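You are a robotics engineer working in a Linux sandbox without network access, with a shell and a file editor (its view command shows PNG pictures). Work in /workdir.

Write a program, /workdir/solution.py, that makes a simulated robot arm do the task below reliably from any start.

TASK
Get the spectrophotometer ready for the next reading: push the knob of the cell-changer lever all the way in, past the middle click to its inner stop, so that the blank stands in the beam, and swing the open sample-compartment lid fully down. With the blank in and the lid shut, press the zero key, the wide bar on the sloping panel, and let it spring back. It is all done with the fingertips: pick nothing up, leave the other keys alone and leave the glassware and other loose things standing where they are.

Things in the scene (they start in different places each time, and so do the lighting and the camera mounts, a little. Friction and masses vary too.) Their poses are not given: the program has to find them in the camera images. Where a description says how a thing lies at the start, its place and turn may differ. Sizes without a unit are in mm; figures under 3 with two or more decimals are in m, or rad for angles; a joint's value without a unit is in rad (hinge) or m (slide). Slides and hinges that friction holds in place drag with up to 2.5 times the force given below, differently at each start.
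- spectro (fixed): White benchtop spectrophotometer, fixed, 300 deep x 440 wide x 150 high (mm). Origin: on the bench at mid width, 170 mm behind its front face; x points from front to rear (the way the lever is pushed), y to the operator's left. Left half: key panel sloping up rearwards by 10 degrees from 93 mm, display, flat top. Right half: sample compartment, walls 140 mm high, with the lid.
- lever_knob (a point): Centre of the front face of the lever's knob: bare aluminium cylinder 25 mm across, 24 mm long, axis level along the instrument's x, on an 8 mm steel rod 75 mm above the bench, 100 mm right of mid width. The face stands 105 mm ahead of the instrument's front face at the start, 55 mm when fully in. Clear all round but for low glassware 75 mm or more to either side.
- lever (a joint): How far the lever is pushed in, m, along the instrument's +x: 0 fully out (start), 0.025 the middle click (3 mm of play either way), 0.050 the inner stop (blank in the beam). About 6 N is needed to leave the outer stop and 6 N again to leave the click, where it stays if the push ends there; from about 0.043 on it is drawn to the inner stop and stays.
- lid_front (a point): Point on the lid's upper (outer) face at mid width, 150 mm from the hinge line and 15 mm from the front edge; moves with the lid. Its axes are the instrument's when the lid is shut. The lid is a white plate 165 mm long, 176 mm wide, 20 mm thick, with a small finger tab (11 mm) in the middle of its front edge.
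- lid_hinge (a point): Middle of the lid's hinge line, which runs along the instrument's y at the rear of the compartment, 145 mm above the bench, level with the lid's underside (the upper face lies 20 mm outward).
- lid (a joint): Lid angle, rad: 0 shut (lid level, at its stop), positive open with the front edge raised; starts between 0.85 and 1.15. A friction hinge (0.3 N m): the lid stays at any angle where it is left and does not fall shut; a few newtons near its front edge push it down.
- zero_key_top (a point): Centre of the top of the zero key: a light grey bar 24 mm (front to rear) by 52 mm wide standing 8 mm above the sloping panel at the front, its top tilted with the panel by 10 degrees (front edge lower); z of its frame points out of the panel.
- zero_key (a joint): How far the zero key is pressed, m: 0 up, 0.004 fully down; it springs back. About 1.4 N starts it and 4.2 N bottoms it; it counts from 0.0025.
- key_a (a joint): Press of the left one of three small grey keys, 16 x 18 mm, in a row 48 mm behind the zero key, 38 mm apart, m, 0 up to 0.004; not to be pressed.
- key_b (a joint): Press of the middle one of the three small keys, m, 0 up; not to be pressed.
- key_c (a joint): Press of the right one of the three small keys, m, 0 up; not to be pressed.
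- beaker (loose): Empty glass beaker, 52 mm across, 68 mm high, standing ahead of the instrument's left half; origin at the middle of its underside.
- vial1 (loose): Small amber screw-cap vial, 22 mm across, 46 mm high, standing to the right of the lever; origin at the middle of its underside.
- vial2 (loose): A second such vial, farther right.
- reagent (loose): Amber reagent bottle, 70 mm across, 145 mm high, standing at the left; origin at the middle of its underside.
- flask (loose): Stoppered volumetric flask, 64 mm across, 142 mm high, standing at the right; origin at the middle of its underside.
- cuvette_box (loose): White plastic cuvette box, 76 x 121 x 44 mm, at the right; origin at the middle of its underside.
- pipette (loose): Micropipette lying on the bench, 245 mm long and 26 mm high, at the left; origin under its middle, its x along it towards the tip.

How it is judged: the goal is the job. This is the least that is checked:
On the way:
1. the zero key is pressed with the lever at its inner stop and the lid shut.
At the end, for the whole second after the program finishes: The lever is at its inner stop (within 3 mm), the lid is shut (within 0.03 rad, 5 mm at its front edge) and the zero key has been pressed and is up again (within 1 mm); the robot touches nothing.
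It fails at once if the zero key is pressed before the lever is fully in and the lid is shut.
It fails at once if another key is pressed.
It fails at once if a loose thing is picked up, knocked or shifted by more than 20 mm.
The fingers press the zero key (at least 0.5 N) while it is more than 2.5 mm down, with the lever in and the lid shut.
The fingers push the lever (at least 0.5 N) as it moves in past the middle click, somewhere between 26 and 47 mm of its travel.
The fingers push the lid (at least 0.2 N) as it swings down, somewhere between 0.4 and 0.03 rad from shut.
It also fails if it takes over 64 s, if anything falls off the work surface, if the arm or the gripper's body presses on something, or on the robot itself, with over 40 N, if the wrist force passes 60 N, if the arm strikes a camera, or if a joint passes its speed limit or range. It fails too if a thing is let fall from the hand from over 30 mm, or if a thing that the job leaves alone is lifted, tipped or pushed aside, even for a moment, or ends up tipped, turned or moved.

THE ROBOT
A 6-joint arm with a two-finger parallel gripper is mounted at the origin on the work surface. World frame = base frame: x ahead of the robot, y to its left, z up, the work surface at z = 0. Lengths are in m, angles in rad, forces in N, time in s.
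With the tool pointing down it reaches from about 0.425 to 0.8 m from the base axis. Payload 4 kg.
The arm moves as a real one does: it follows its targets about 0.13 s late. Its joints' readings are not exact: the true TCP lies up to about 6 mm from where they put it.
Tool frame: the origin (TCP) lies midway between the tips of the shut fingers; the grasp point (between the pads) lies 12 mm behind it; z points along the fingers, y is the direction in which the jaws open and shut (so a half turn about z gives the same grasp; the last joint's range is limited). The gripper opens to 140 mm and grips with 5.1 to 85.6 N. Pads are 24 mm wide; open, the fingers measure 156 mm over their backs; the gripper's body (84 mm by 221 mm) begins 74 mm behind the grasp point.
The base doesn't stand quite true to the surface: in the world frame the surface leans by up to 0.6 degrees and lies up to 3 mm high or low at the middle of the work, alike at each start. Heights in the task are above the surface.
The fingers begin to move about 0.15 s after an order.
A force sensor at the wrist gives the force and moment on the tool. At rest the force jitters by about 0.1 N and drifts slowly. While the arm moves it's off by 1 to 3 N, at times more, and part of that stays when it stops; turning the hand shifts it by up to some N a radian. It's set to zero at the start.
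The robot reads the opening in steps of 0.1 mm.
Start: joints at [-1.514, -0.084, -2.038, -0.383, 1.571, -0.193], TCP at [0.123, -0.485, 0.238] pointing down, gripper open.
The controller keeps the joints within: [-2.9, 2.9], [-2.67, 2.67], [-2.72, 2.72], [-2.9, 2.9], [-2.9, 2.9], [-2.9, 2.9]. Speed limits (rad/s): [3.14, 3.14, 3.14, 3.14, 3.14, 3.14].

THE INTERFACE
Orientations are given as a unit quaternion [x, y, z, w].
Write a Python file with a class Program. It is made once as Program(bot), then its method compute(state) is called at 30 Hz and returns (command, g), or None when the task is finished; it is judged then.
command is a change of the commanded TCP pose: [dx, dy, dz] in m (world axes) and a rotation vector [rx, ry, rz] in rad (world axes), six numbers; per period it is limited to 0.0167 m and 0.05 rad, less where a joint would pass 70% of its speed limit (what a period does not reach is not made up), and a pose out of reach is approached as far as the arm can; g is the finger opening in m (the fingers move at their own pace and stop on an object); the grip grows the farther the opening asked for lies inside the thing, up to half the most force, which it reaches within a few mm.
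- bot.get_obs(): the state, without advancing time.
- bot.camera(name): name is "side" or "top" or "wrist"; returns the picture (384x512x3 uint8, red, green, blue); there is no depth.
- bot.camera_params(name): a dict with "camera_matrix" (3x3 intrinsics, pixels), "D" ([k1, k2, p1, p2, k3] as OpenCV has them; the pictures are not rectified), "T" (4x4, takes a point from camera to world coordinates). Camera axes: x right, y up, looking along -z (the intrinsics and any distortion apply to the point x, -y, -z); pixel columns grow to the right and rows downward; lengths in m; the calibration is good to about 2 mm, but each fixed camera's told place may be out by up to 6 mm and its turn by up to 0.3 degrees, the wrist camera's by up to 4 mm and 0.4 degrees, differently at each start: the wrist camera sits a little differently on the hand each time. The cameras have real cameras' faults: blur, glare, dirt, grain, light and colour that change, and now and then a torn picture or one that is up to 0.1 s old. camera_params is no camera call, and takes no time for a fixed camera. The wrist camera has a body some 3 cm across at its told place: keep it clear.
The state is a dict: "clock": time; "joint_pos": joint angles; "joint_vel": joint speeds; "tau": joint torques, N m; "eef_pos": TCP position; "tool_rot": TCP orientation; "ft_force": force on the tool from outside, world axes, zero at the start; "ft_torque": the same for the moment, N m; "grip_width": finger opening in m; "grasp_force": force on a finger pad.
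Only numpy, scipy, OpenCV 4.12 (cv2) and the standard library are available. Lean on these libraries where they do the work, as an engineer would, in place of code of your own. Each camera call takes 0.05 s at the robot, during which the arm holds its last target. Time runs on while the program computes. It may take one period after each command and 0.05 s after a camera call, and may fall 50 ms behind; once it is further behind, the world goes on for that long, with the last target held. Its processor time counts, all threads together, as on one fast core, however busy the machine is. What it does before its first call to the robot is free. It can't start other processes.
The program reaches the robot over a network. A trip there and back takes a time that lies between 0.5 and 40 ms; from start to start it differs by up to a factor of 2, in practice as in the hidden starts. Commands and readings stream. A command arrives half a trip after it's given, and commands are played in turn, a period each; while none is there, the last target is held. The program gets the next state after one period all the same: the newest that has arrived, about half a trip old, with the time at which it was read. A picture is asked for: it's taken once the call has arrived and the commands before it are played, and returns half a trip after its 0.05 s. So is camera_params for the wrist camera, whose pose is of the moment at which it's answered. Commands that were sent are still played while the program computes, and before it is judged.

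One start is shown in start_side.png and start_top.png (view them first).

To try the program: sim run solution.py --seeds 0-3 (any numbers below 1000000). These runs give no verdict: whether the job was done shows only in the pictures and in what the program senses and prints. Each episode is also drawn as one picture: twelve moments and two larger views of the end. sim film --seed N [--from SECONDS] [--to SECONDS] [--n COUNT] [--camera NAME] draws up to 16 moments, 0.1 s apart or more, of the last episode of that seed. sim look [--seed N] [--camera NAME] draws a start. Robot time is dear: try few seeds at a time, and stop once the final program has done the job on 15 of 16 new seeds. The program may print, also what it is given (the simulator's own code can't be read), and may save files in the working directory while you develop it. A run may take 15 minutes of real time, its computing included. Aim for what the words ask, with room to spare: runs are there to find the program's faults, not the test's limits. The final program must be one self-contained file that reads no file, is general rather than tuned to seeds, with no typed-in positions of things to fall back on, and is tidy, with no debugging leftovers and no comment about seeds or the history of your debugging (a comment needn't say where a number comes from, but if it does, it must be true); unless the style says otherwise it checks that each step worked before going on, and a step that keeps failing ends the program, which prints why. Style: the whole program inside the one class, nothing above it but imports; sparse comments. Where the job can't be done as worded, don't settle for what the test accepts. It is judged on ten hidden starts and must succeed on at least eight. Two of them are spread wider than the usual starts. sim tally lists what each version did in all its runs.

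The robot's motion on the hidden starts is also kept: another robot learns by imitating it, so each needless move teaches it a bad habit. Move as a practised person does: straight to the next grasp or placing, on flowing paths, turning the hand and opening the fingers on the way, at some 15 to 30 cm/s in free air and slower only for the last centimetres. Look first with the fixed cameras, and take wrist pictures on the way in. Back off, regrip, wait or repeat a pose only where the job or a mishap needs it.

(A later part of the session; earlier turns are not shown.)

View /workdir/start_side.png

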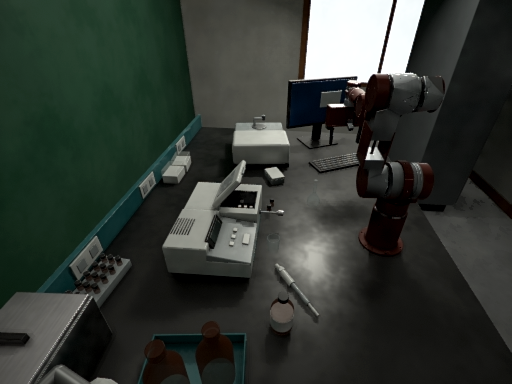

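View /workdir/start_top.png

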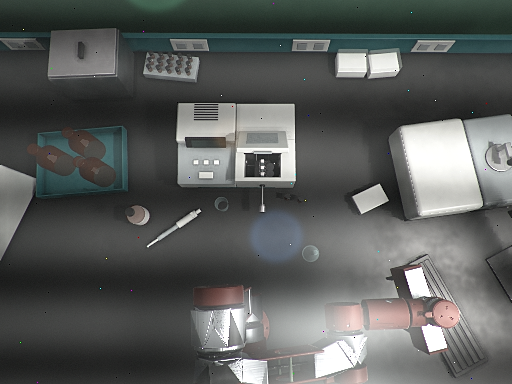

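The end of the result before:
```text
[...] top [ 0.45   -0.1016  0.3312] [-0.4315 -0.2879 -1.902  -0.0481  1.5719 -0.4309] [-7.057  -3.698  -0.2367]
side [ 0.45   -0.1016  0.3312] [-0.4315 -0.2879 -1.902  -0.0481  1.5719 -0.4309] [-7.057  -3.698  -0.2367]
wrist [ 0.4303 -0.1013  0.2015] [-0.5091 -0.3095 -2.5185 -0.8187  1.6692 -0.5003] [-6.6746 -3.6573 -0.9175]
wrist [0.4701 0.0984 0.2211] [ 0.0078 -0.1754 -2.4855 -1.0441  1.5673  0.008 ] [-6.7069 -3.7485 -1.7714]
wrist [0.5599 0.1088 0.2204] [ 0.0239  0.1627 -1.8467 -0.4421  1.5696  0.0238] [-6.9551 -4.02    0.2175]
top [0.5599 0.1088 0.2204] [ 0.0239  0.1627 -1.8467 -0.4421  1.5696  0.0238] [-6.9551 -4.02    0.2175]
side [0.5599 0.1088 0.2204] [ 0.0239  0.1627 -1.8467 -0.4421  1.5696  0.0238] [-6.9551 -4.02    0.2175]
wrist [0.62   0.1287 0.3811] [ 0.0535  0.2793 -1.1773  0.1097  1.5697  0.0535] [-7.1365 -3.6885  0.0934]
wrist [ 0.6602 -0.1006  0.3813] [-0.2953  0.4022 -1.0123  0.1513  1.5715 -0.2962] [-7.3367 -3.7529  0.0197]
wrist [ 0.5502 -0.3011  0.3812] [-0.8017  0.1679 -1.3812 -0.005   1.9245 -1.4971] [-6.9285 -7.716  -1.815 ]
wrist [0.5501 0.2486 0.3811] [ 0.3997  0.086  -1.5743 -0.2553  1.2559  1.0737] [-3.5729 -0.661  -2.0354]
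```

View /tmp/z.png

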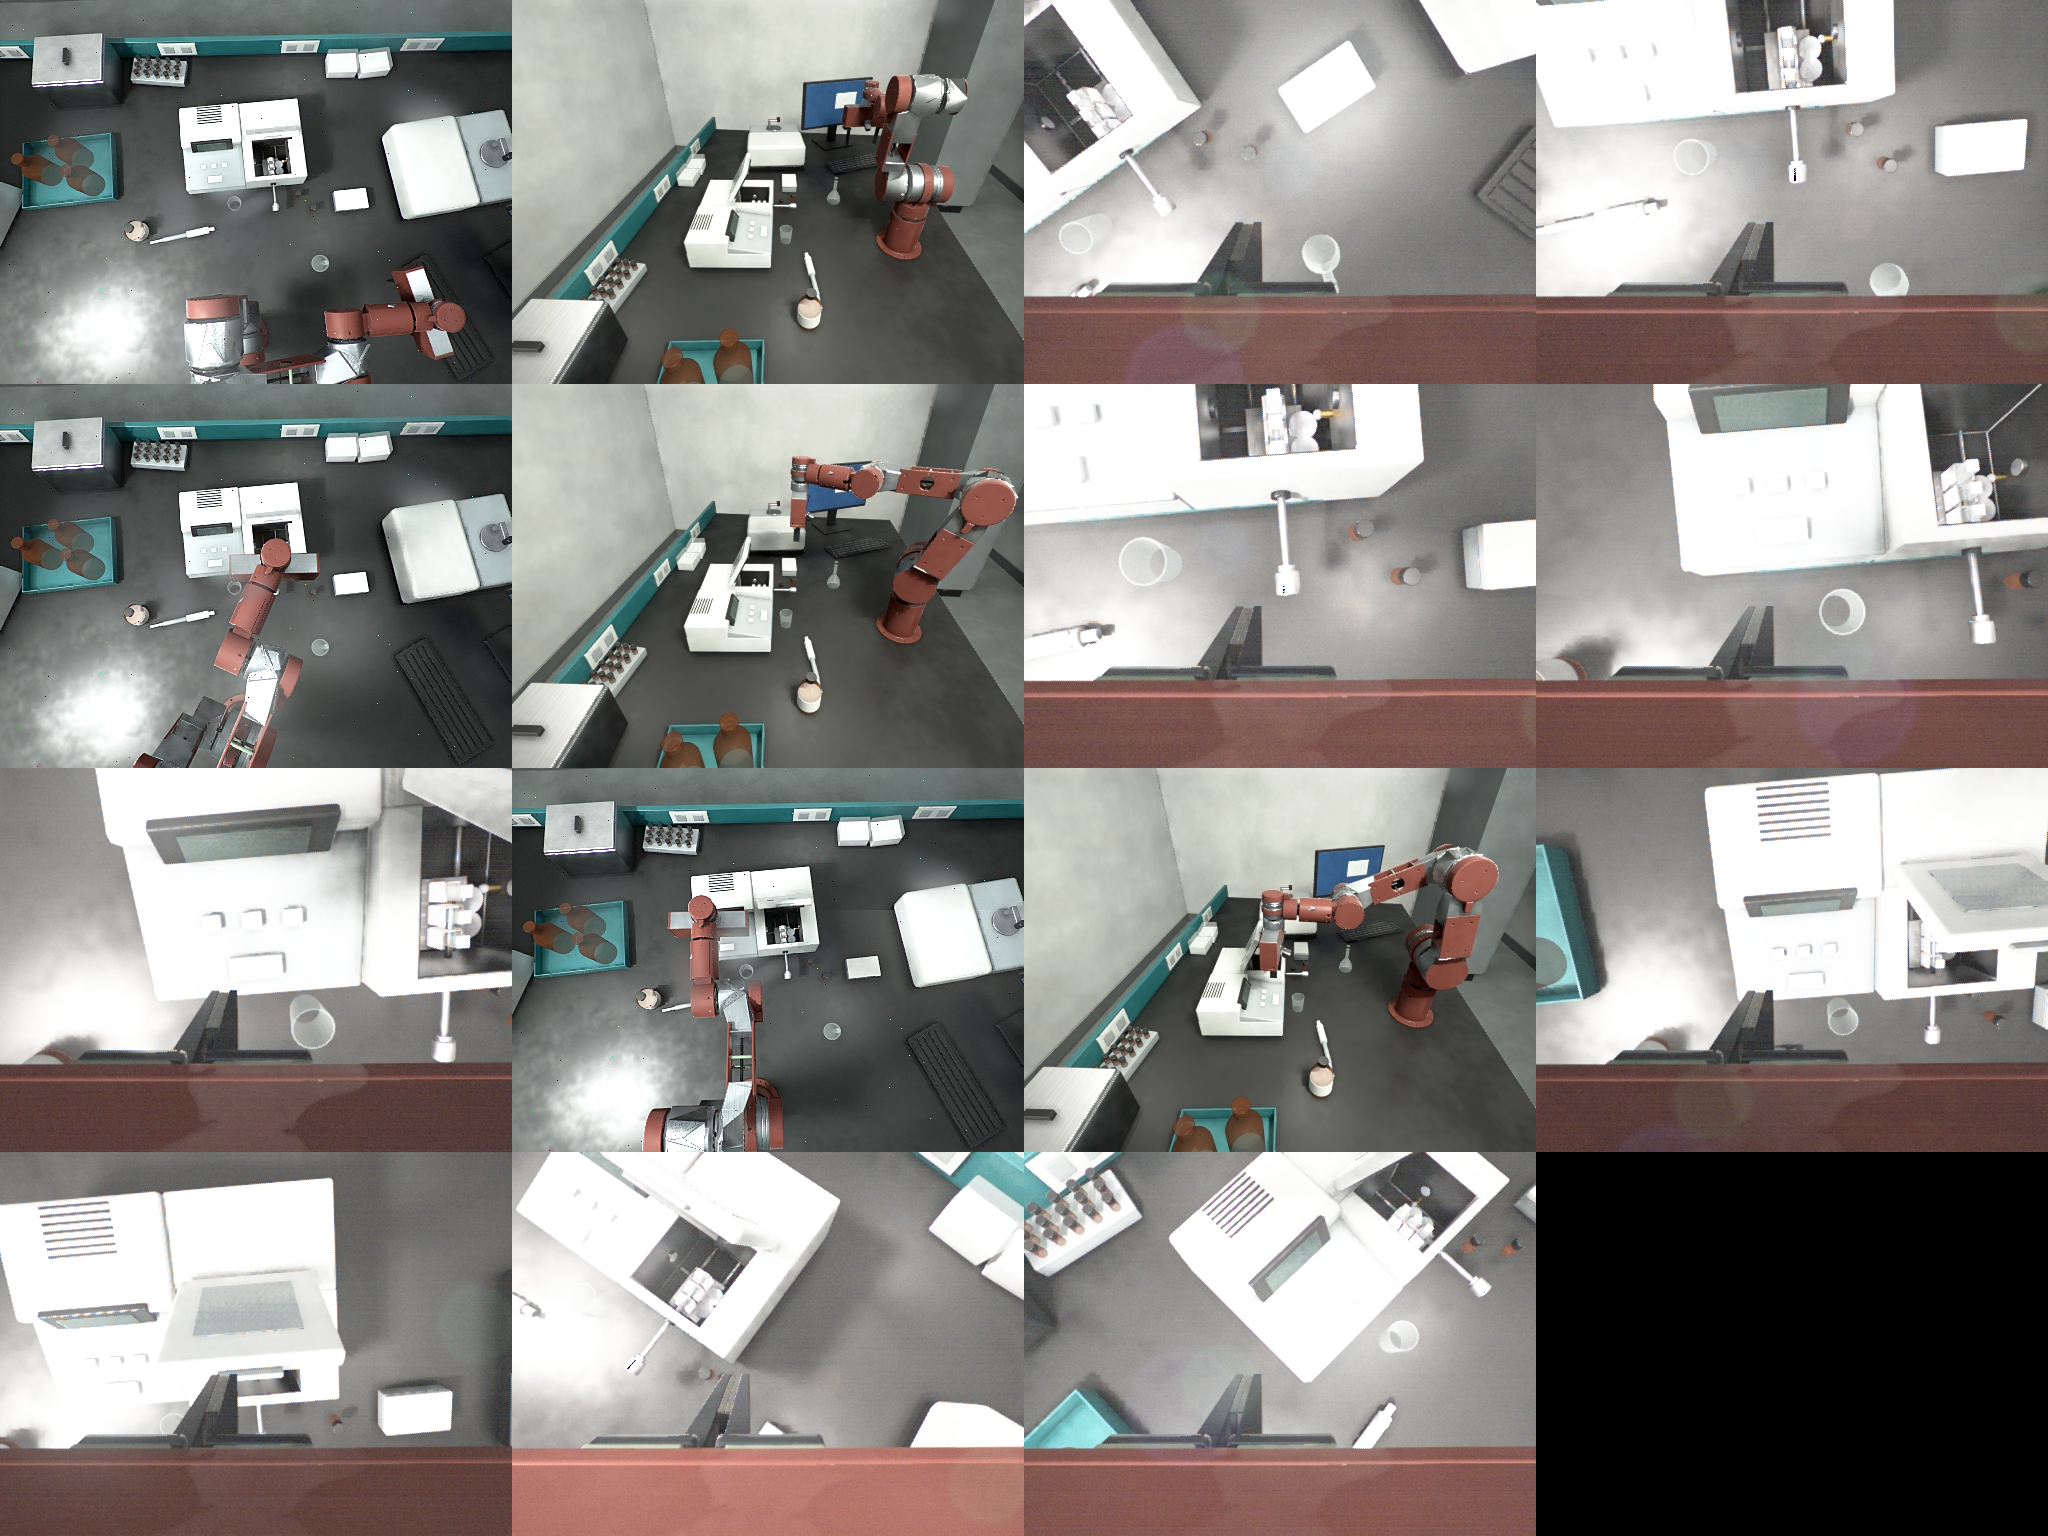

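```bash
cd /workdir; cat > kin.py <<'E'
import pickle,numpy as np
from scipy.spatial.transform import Rotation as R
from scipy.optimize import least_squares
np.set_printoptions(precision=4,suppress=True,linewidth=150)
log,pics=pickle.load(open('data/survey.pk','rb'))
S=[l[0] for l in log][::3]
Q=np.array([s['joint_pos'] for s in S]);P=np.array([s['eef_pos'] for s in S]);O=R.from_quat([s['tool_rot'] for s in S])
def fk(x,Q):
    r=R.identity(len(Q));p=np.zeros((len(Q),3))
    for i in range(6):
        a=x[6*i:6*i+3];a=a/np.linalg.norm(a);c=x[6*i+3:6*i+6]
        ri=R.from_rotvec(Q[:,i:i+1]*a)
        p=p+r.apply(c-ri.apply(c));r=r*ri
    return p+r.apply(x[36:39]),r*R.from_rotvec(x[39:42])
def res(x):
    p,r=fk(x,Q);return np.r_[(p-P).ravel(),.3*(r*O.inv()).as_rotvec().ravel(),1e-4*(x-x0)]
best=None
for s5 in (1,-1):
  for s6 in (1,-1):
    x0=np.array([0,0,1,0,0,0, 0,1,0,0,0,.3, 0,-1,0,0,0,.7, 0,1,0,0,0,1.1, 0,0,s5,0,.1,1.3, 0,s6,0,0,0,1.3, 0,.3*s6,1.3, -1.57*s6,0,0.])
    o=least_squares(res,x0,max_nfev=60);print(o.cost)
    if best is None or o.cost<best.cost:best=o
x=best.x;print(x.reshape(-1,6));np.save('data/kin.npy',x)
E
python3 kin.py
python3 -c "
import cv2,pickle,numpy as np
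log,pics=pickle.load(open('data/survey.pk','rb'))
for i in (8,11,6,12): cv2.imwrite('/tmp/w%d.png'%i,cv2.resize(((pics[i][1][:,:,::-1]/255.)**2.2*255).astype('uint8'),None,fx=3,fy=3,interpolation=cv2.INTER_CUBIC))
"
```

View /tmp/w8.png

View /workdir/pics/film_13_0.png

```text
6.005922739668715e-08
1.5747767738543788e-08
7.410801076822402e-08
0.04907568483610395
[[ 0.      0.      1.     -0.      0.      0.    ]
 [-0.      1.     -0.     -0.      0.      0.3016]
 [ 0.     -1.     -0.     -0.      0.      0.6171]
 [-0.      1.      0.      0.      0.      0.9299]
 [ 0.     -0.      1.      0.      0.0957  1.3   ]
 [-0.     -1.     -0.      0.     -0.      1.1569]
 [ 0.     -0.1648  1.1569  1.2092 -1.2092  1.2092]]
```

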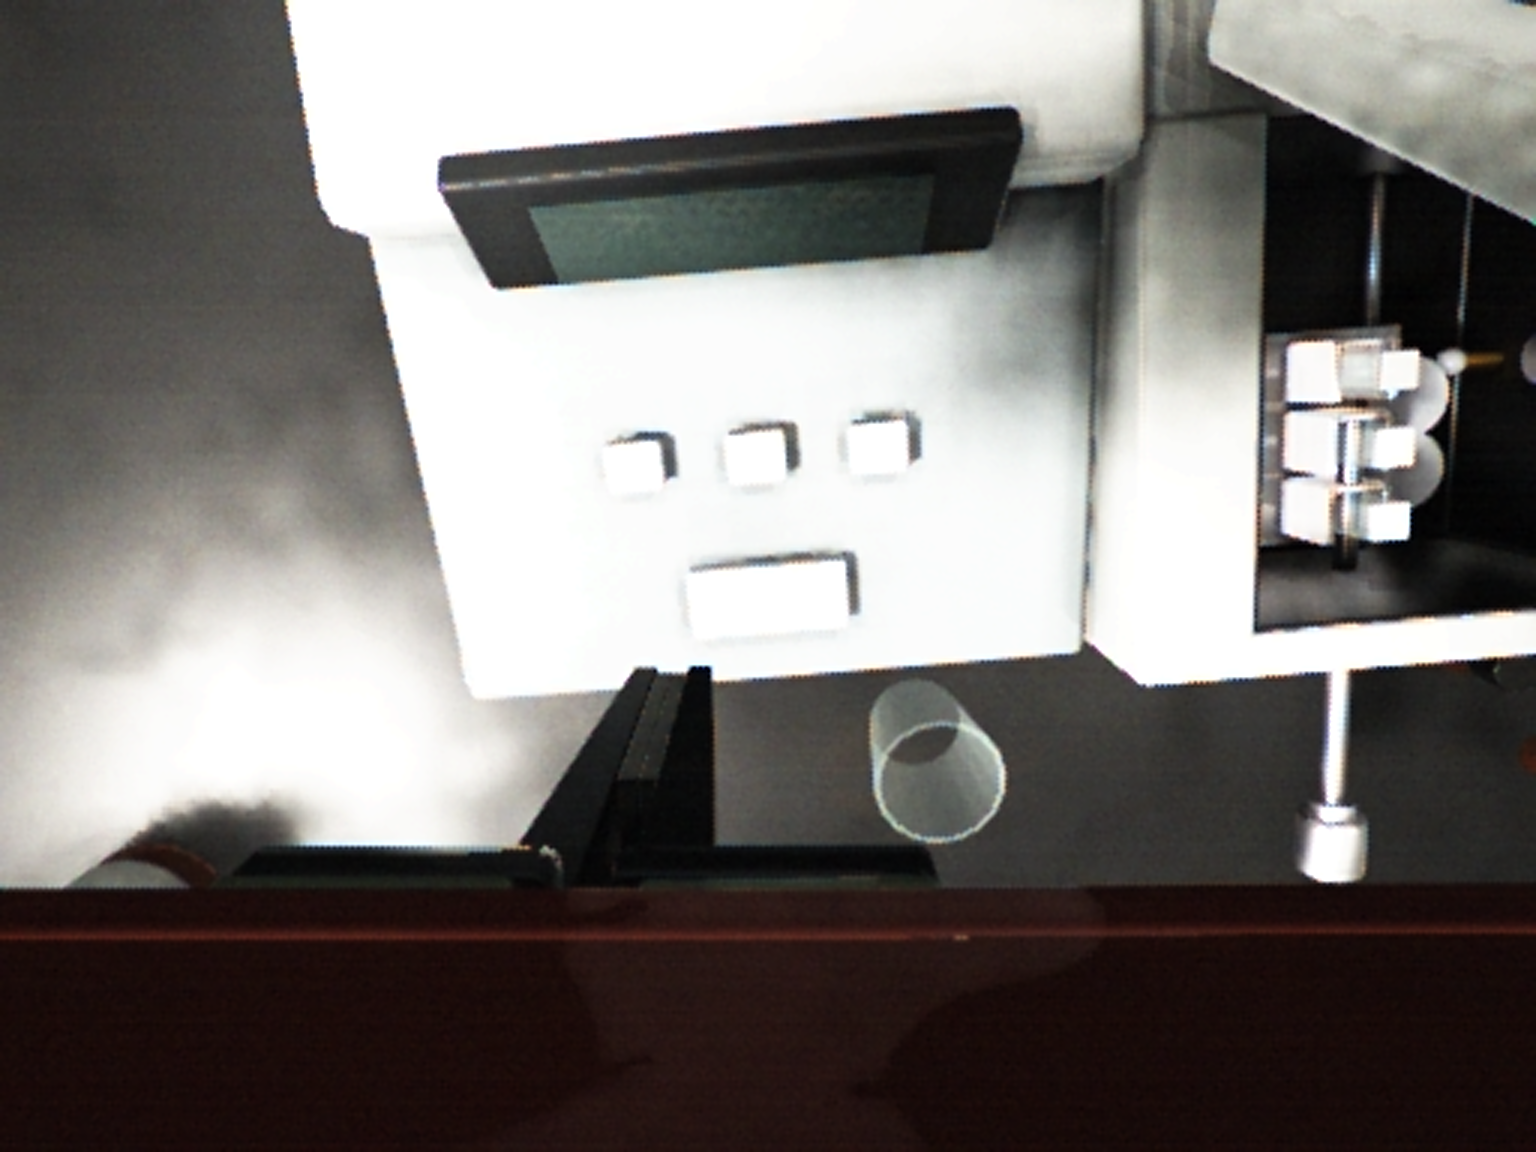

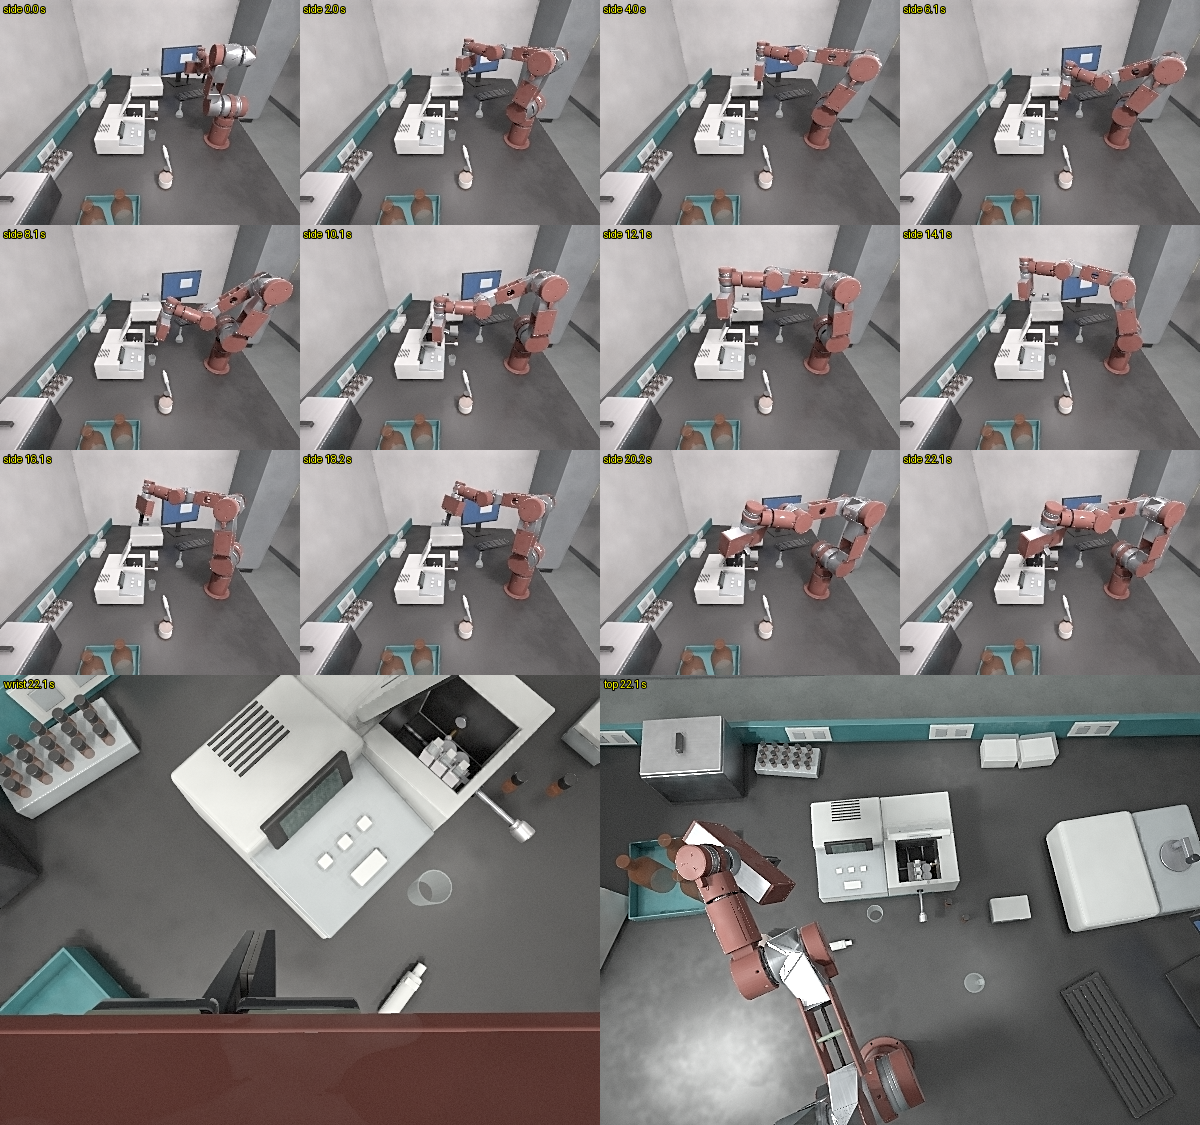

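```bash
cd /workdir; python3 -c "
import cv2,pickle,numpy as np
log,pics=pickle.load(open('data/survey.pk','rb'))
for i in (7,14,13): cv2.imwrite('/tmp/w%d.png'%i,cv2.resize(((pics[i][1][:,:,::-1]/255.)**2.2*255).astype('uint8'),None,fx=3,fy=3,interpolation=cv2.INTER_CUBIC))
"
```

View /tmp/w11.png

View /tmp/w7.png

View /tmp/w14.png

View /tmp/w12.png

View /tmp/w6.png

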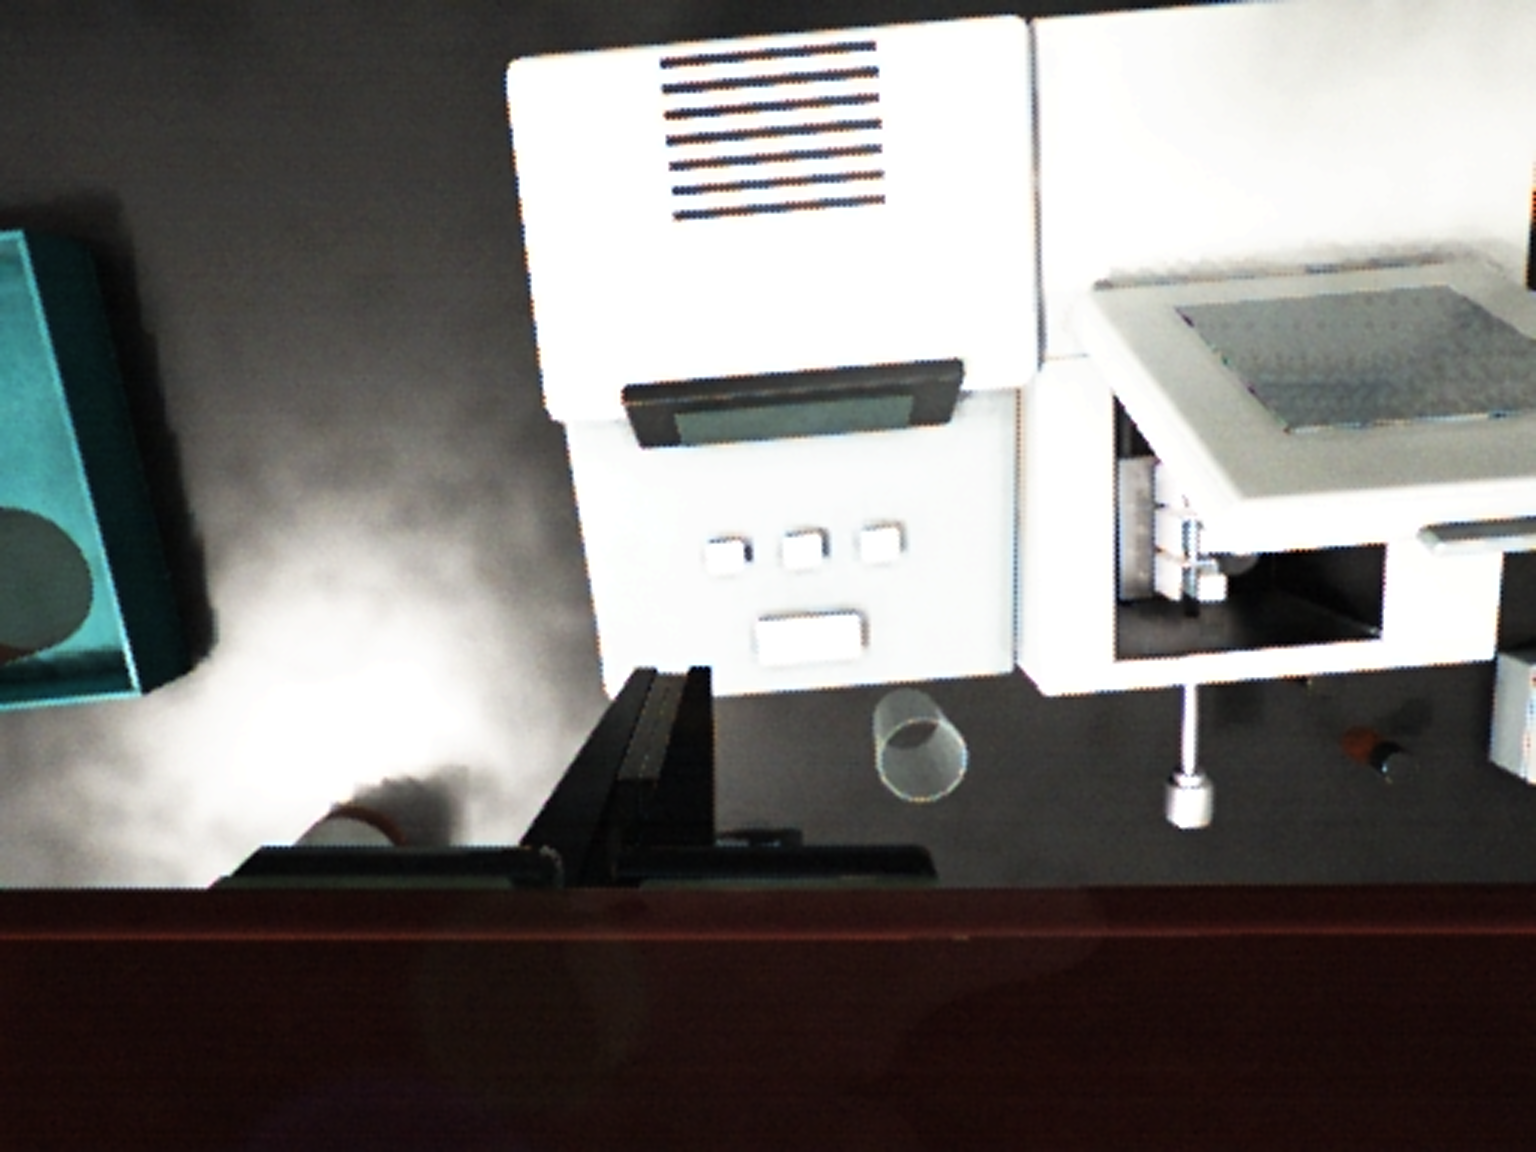

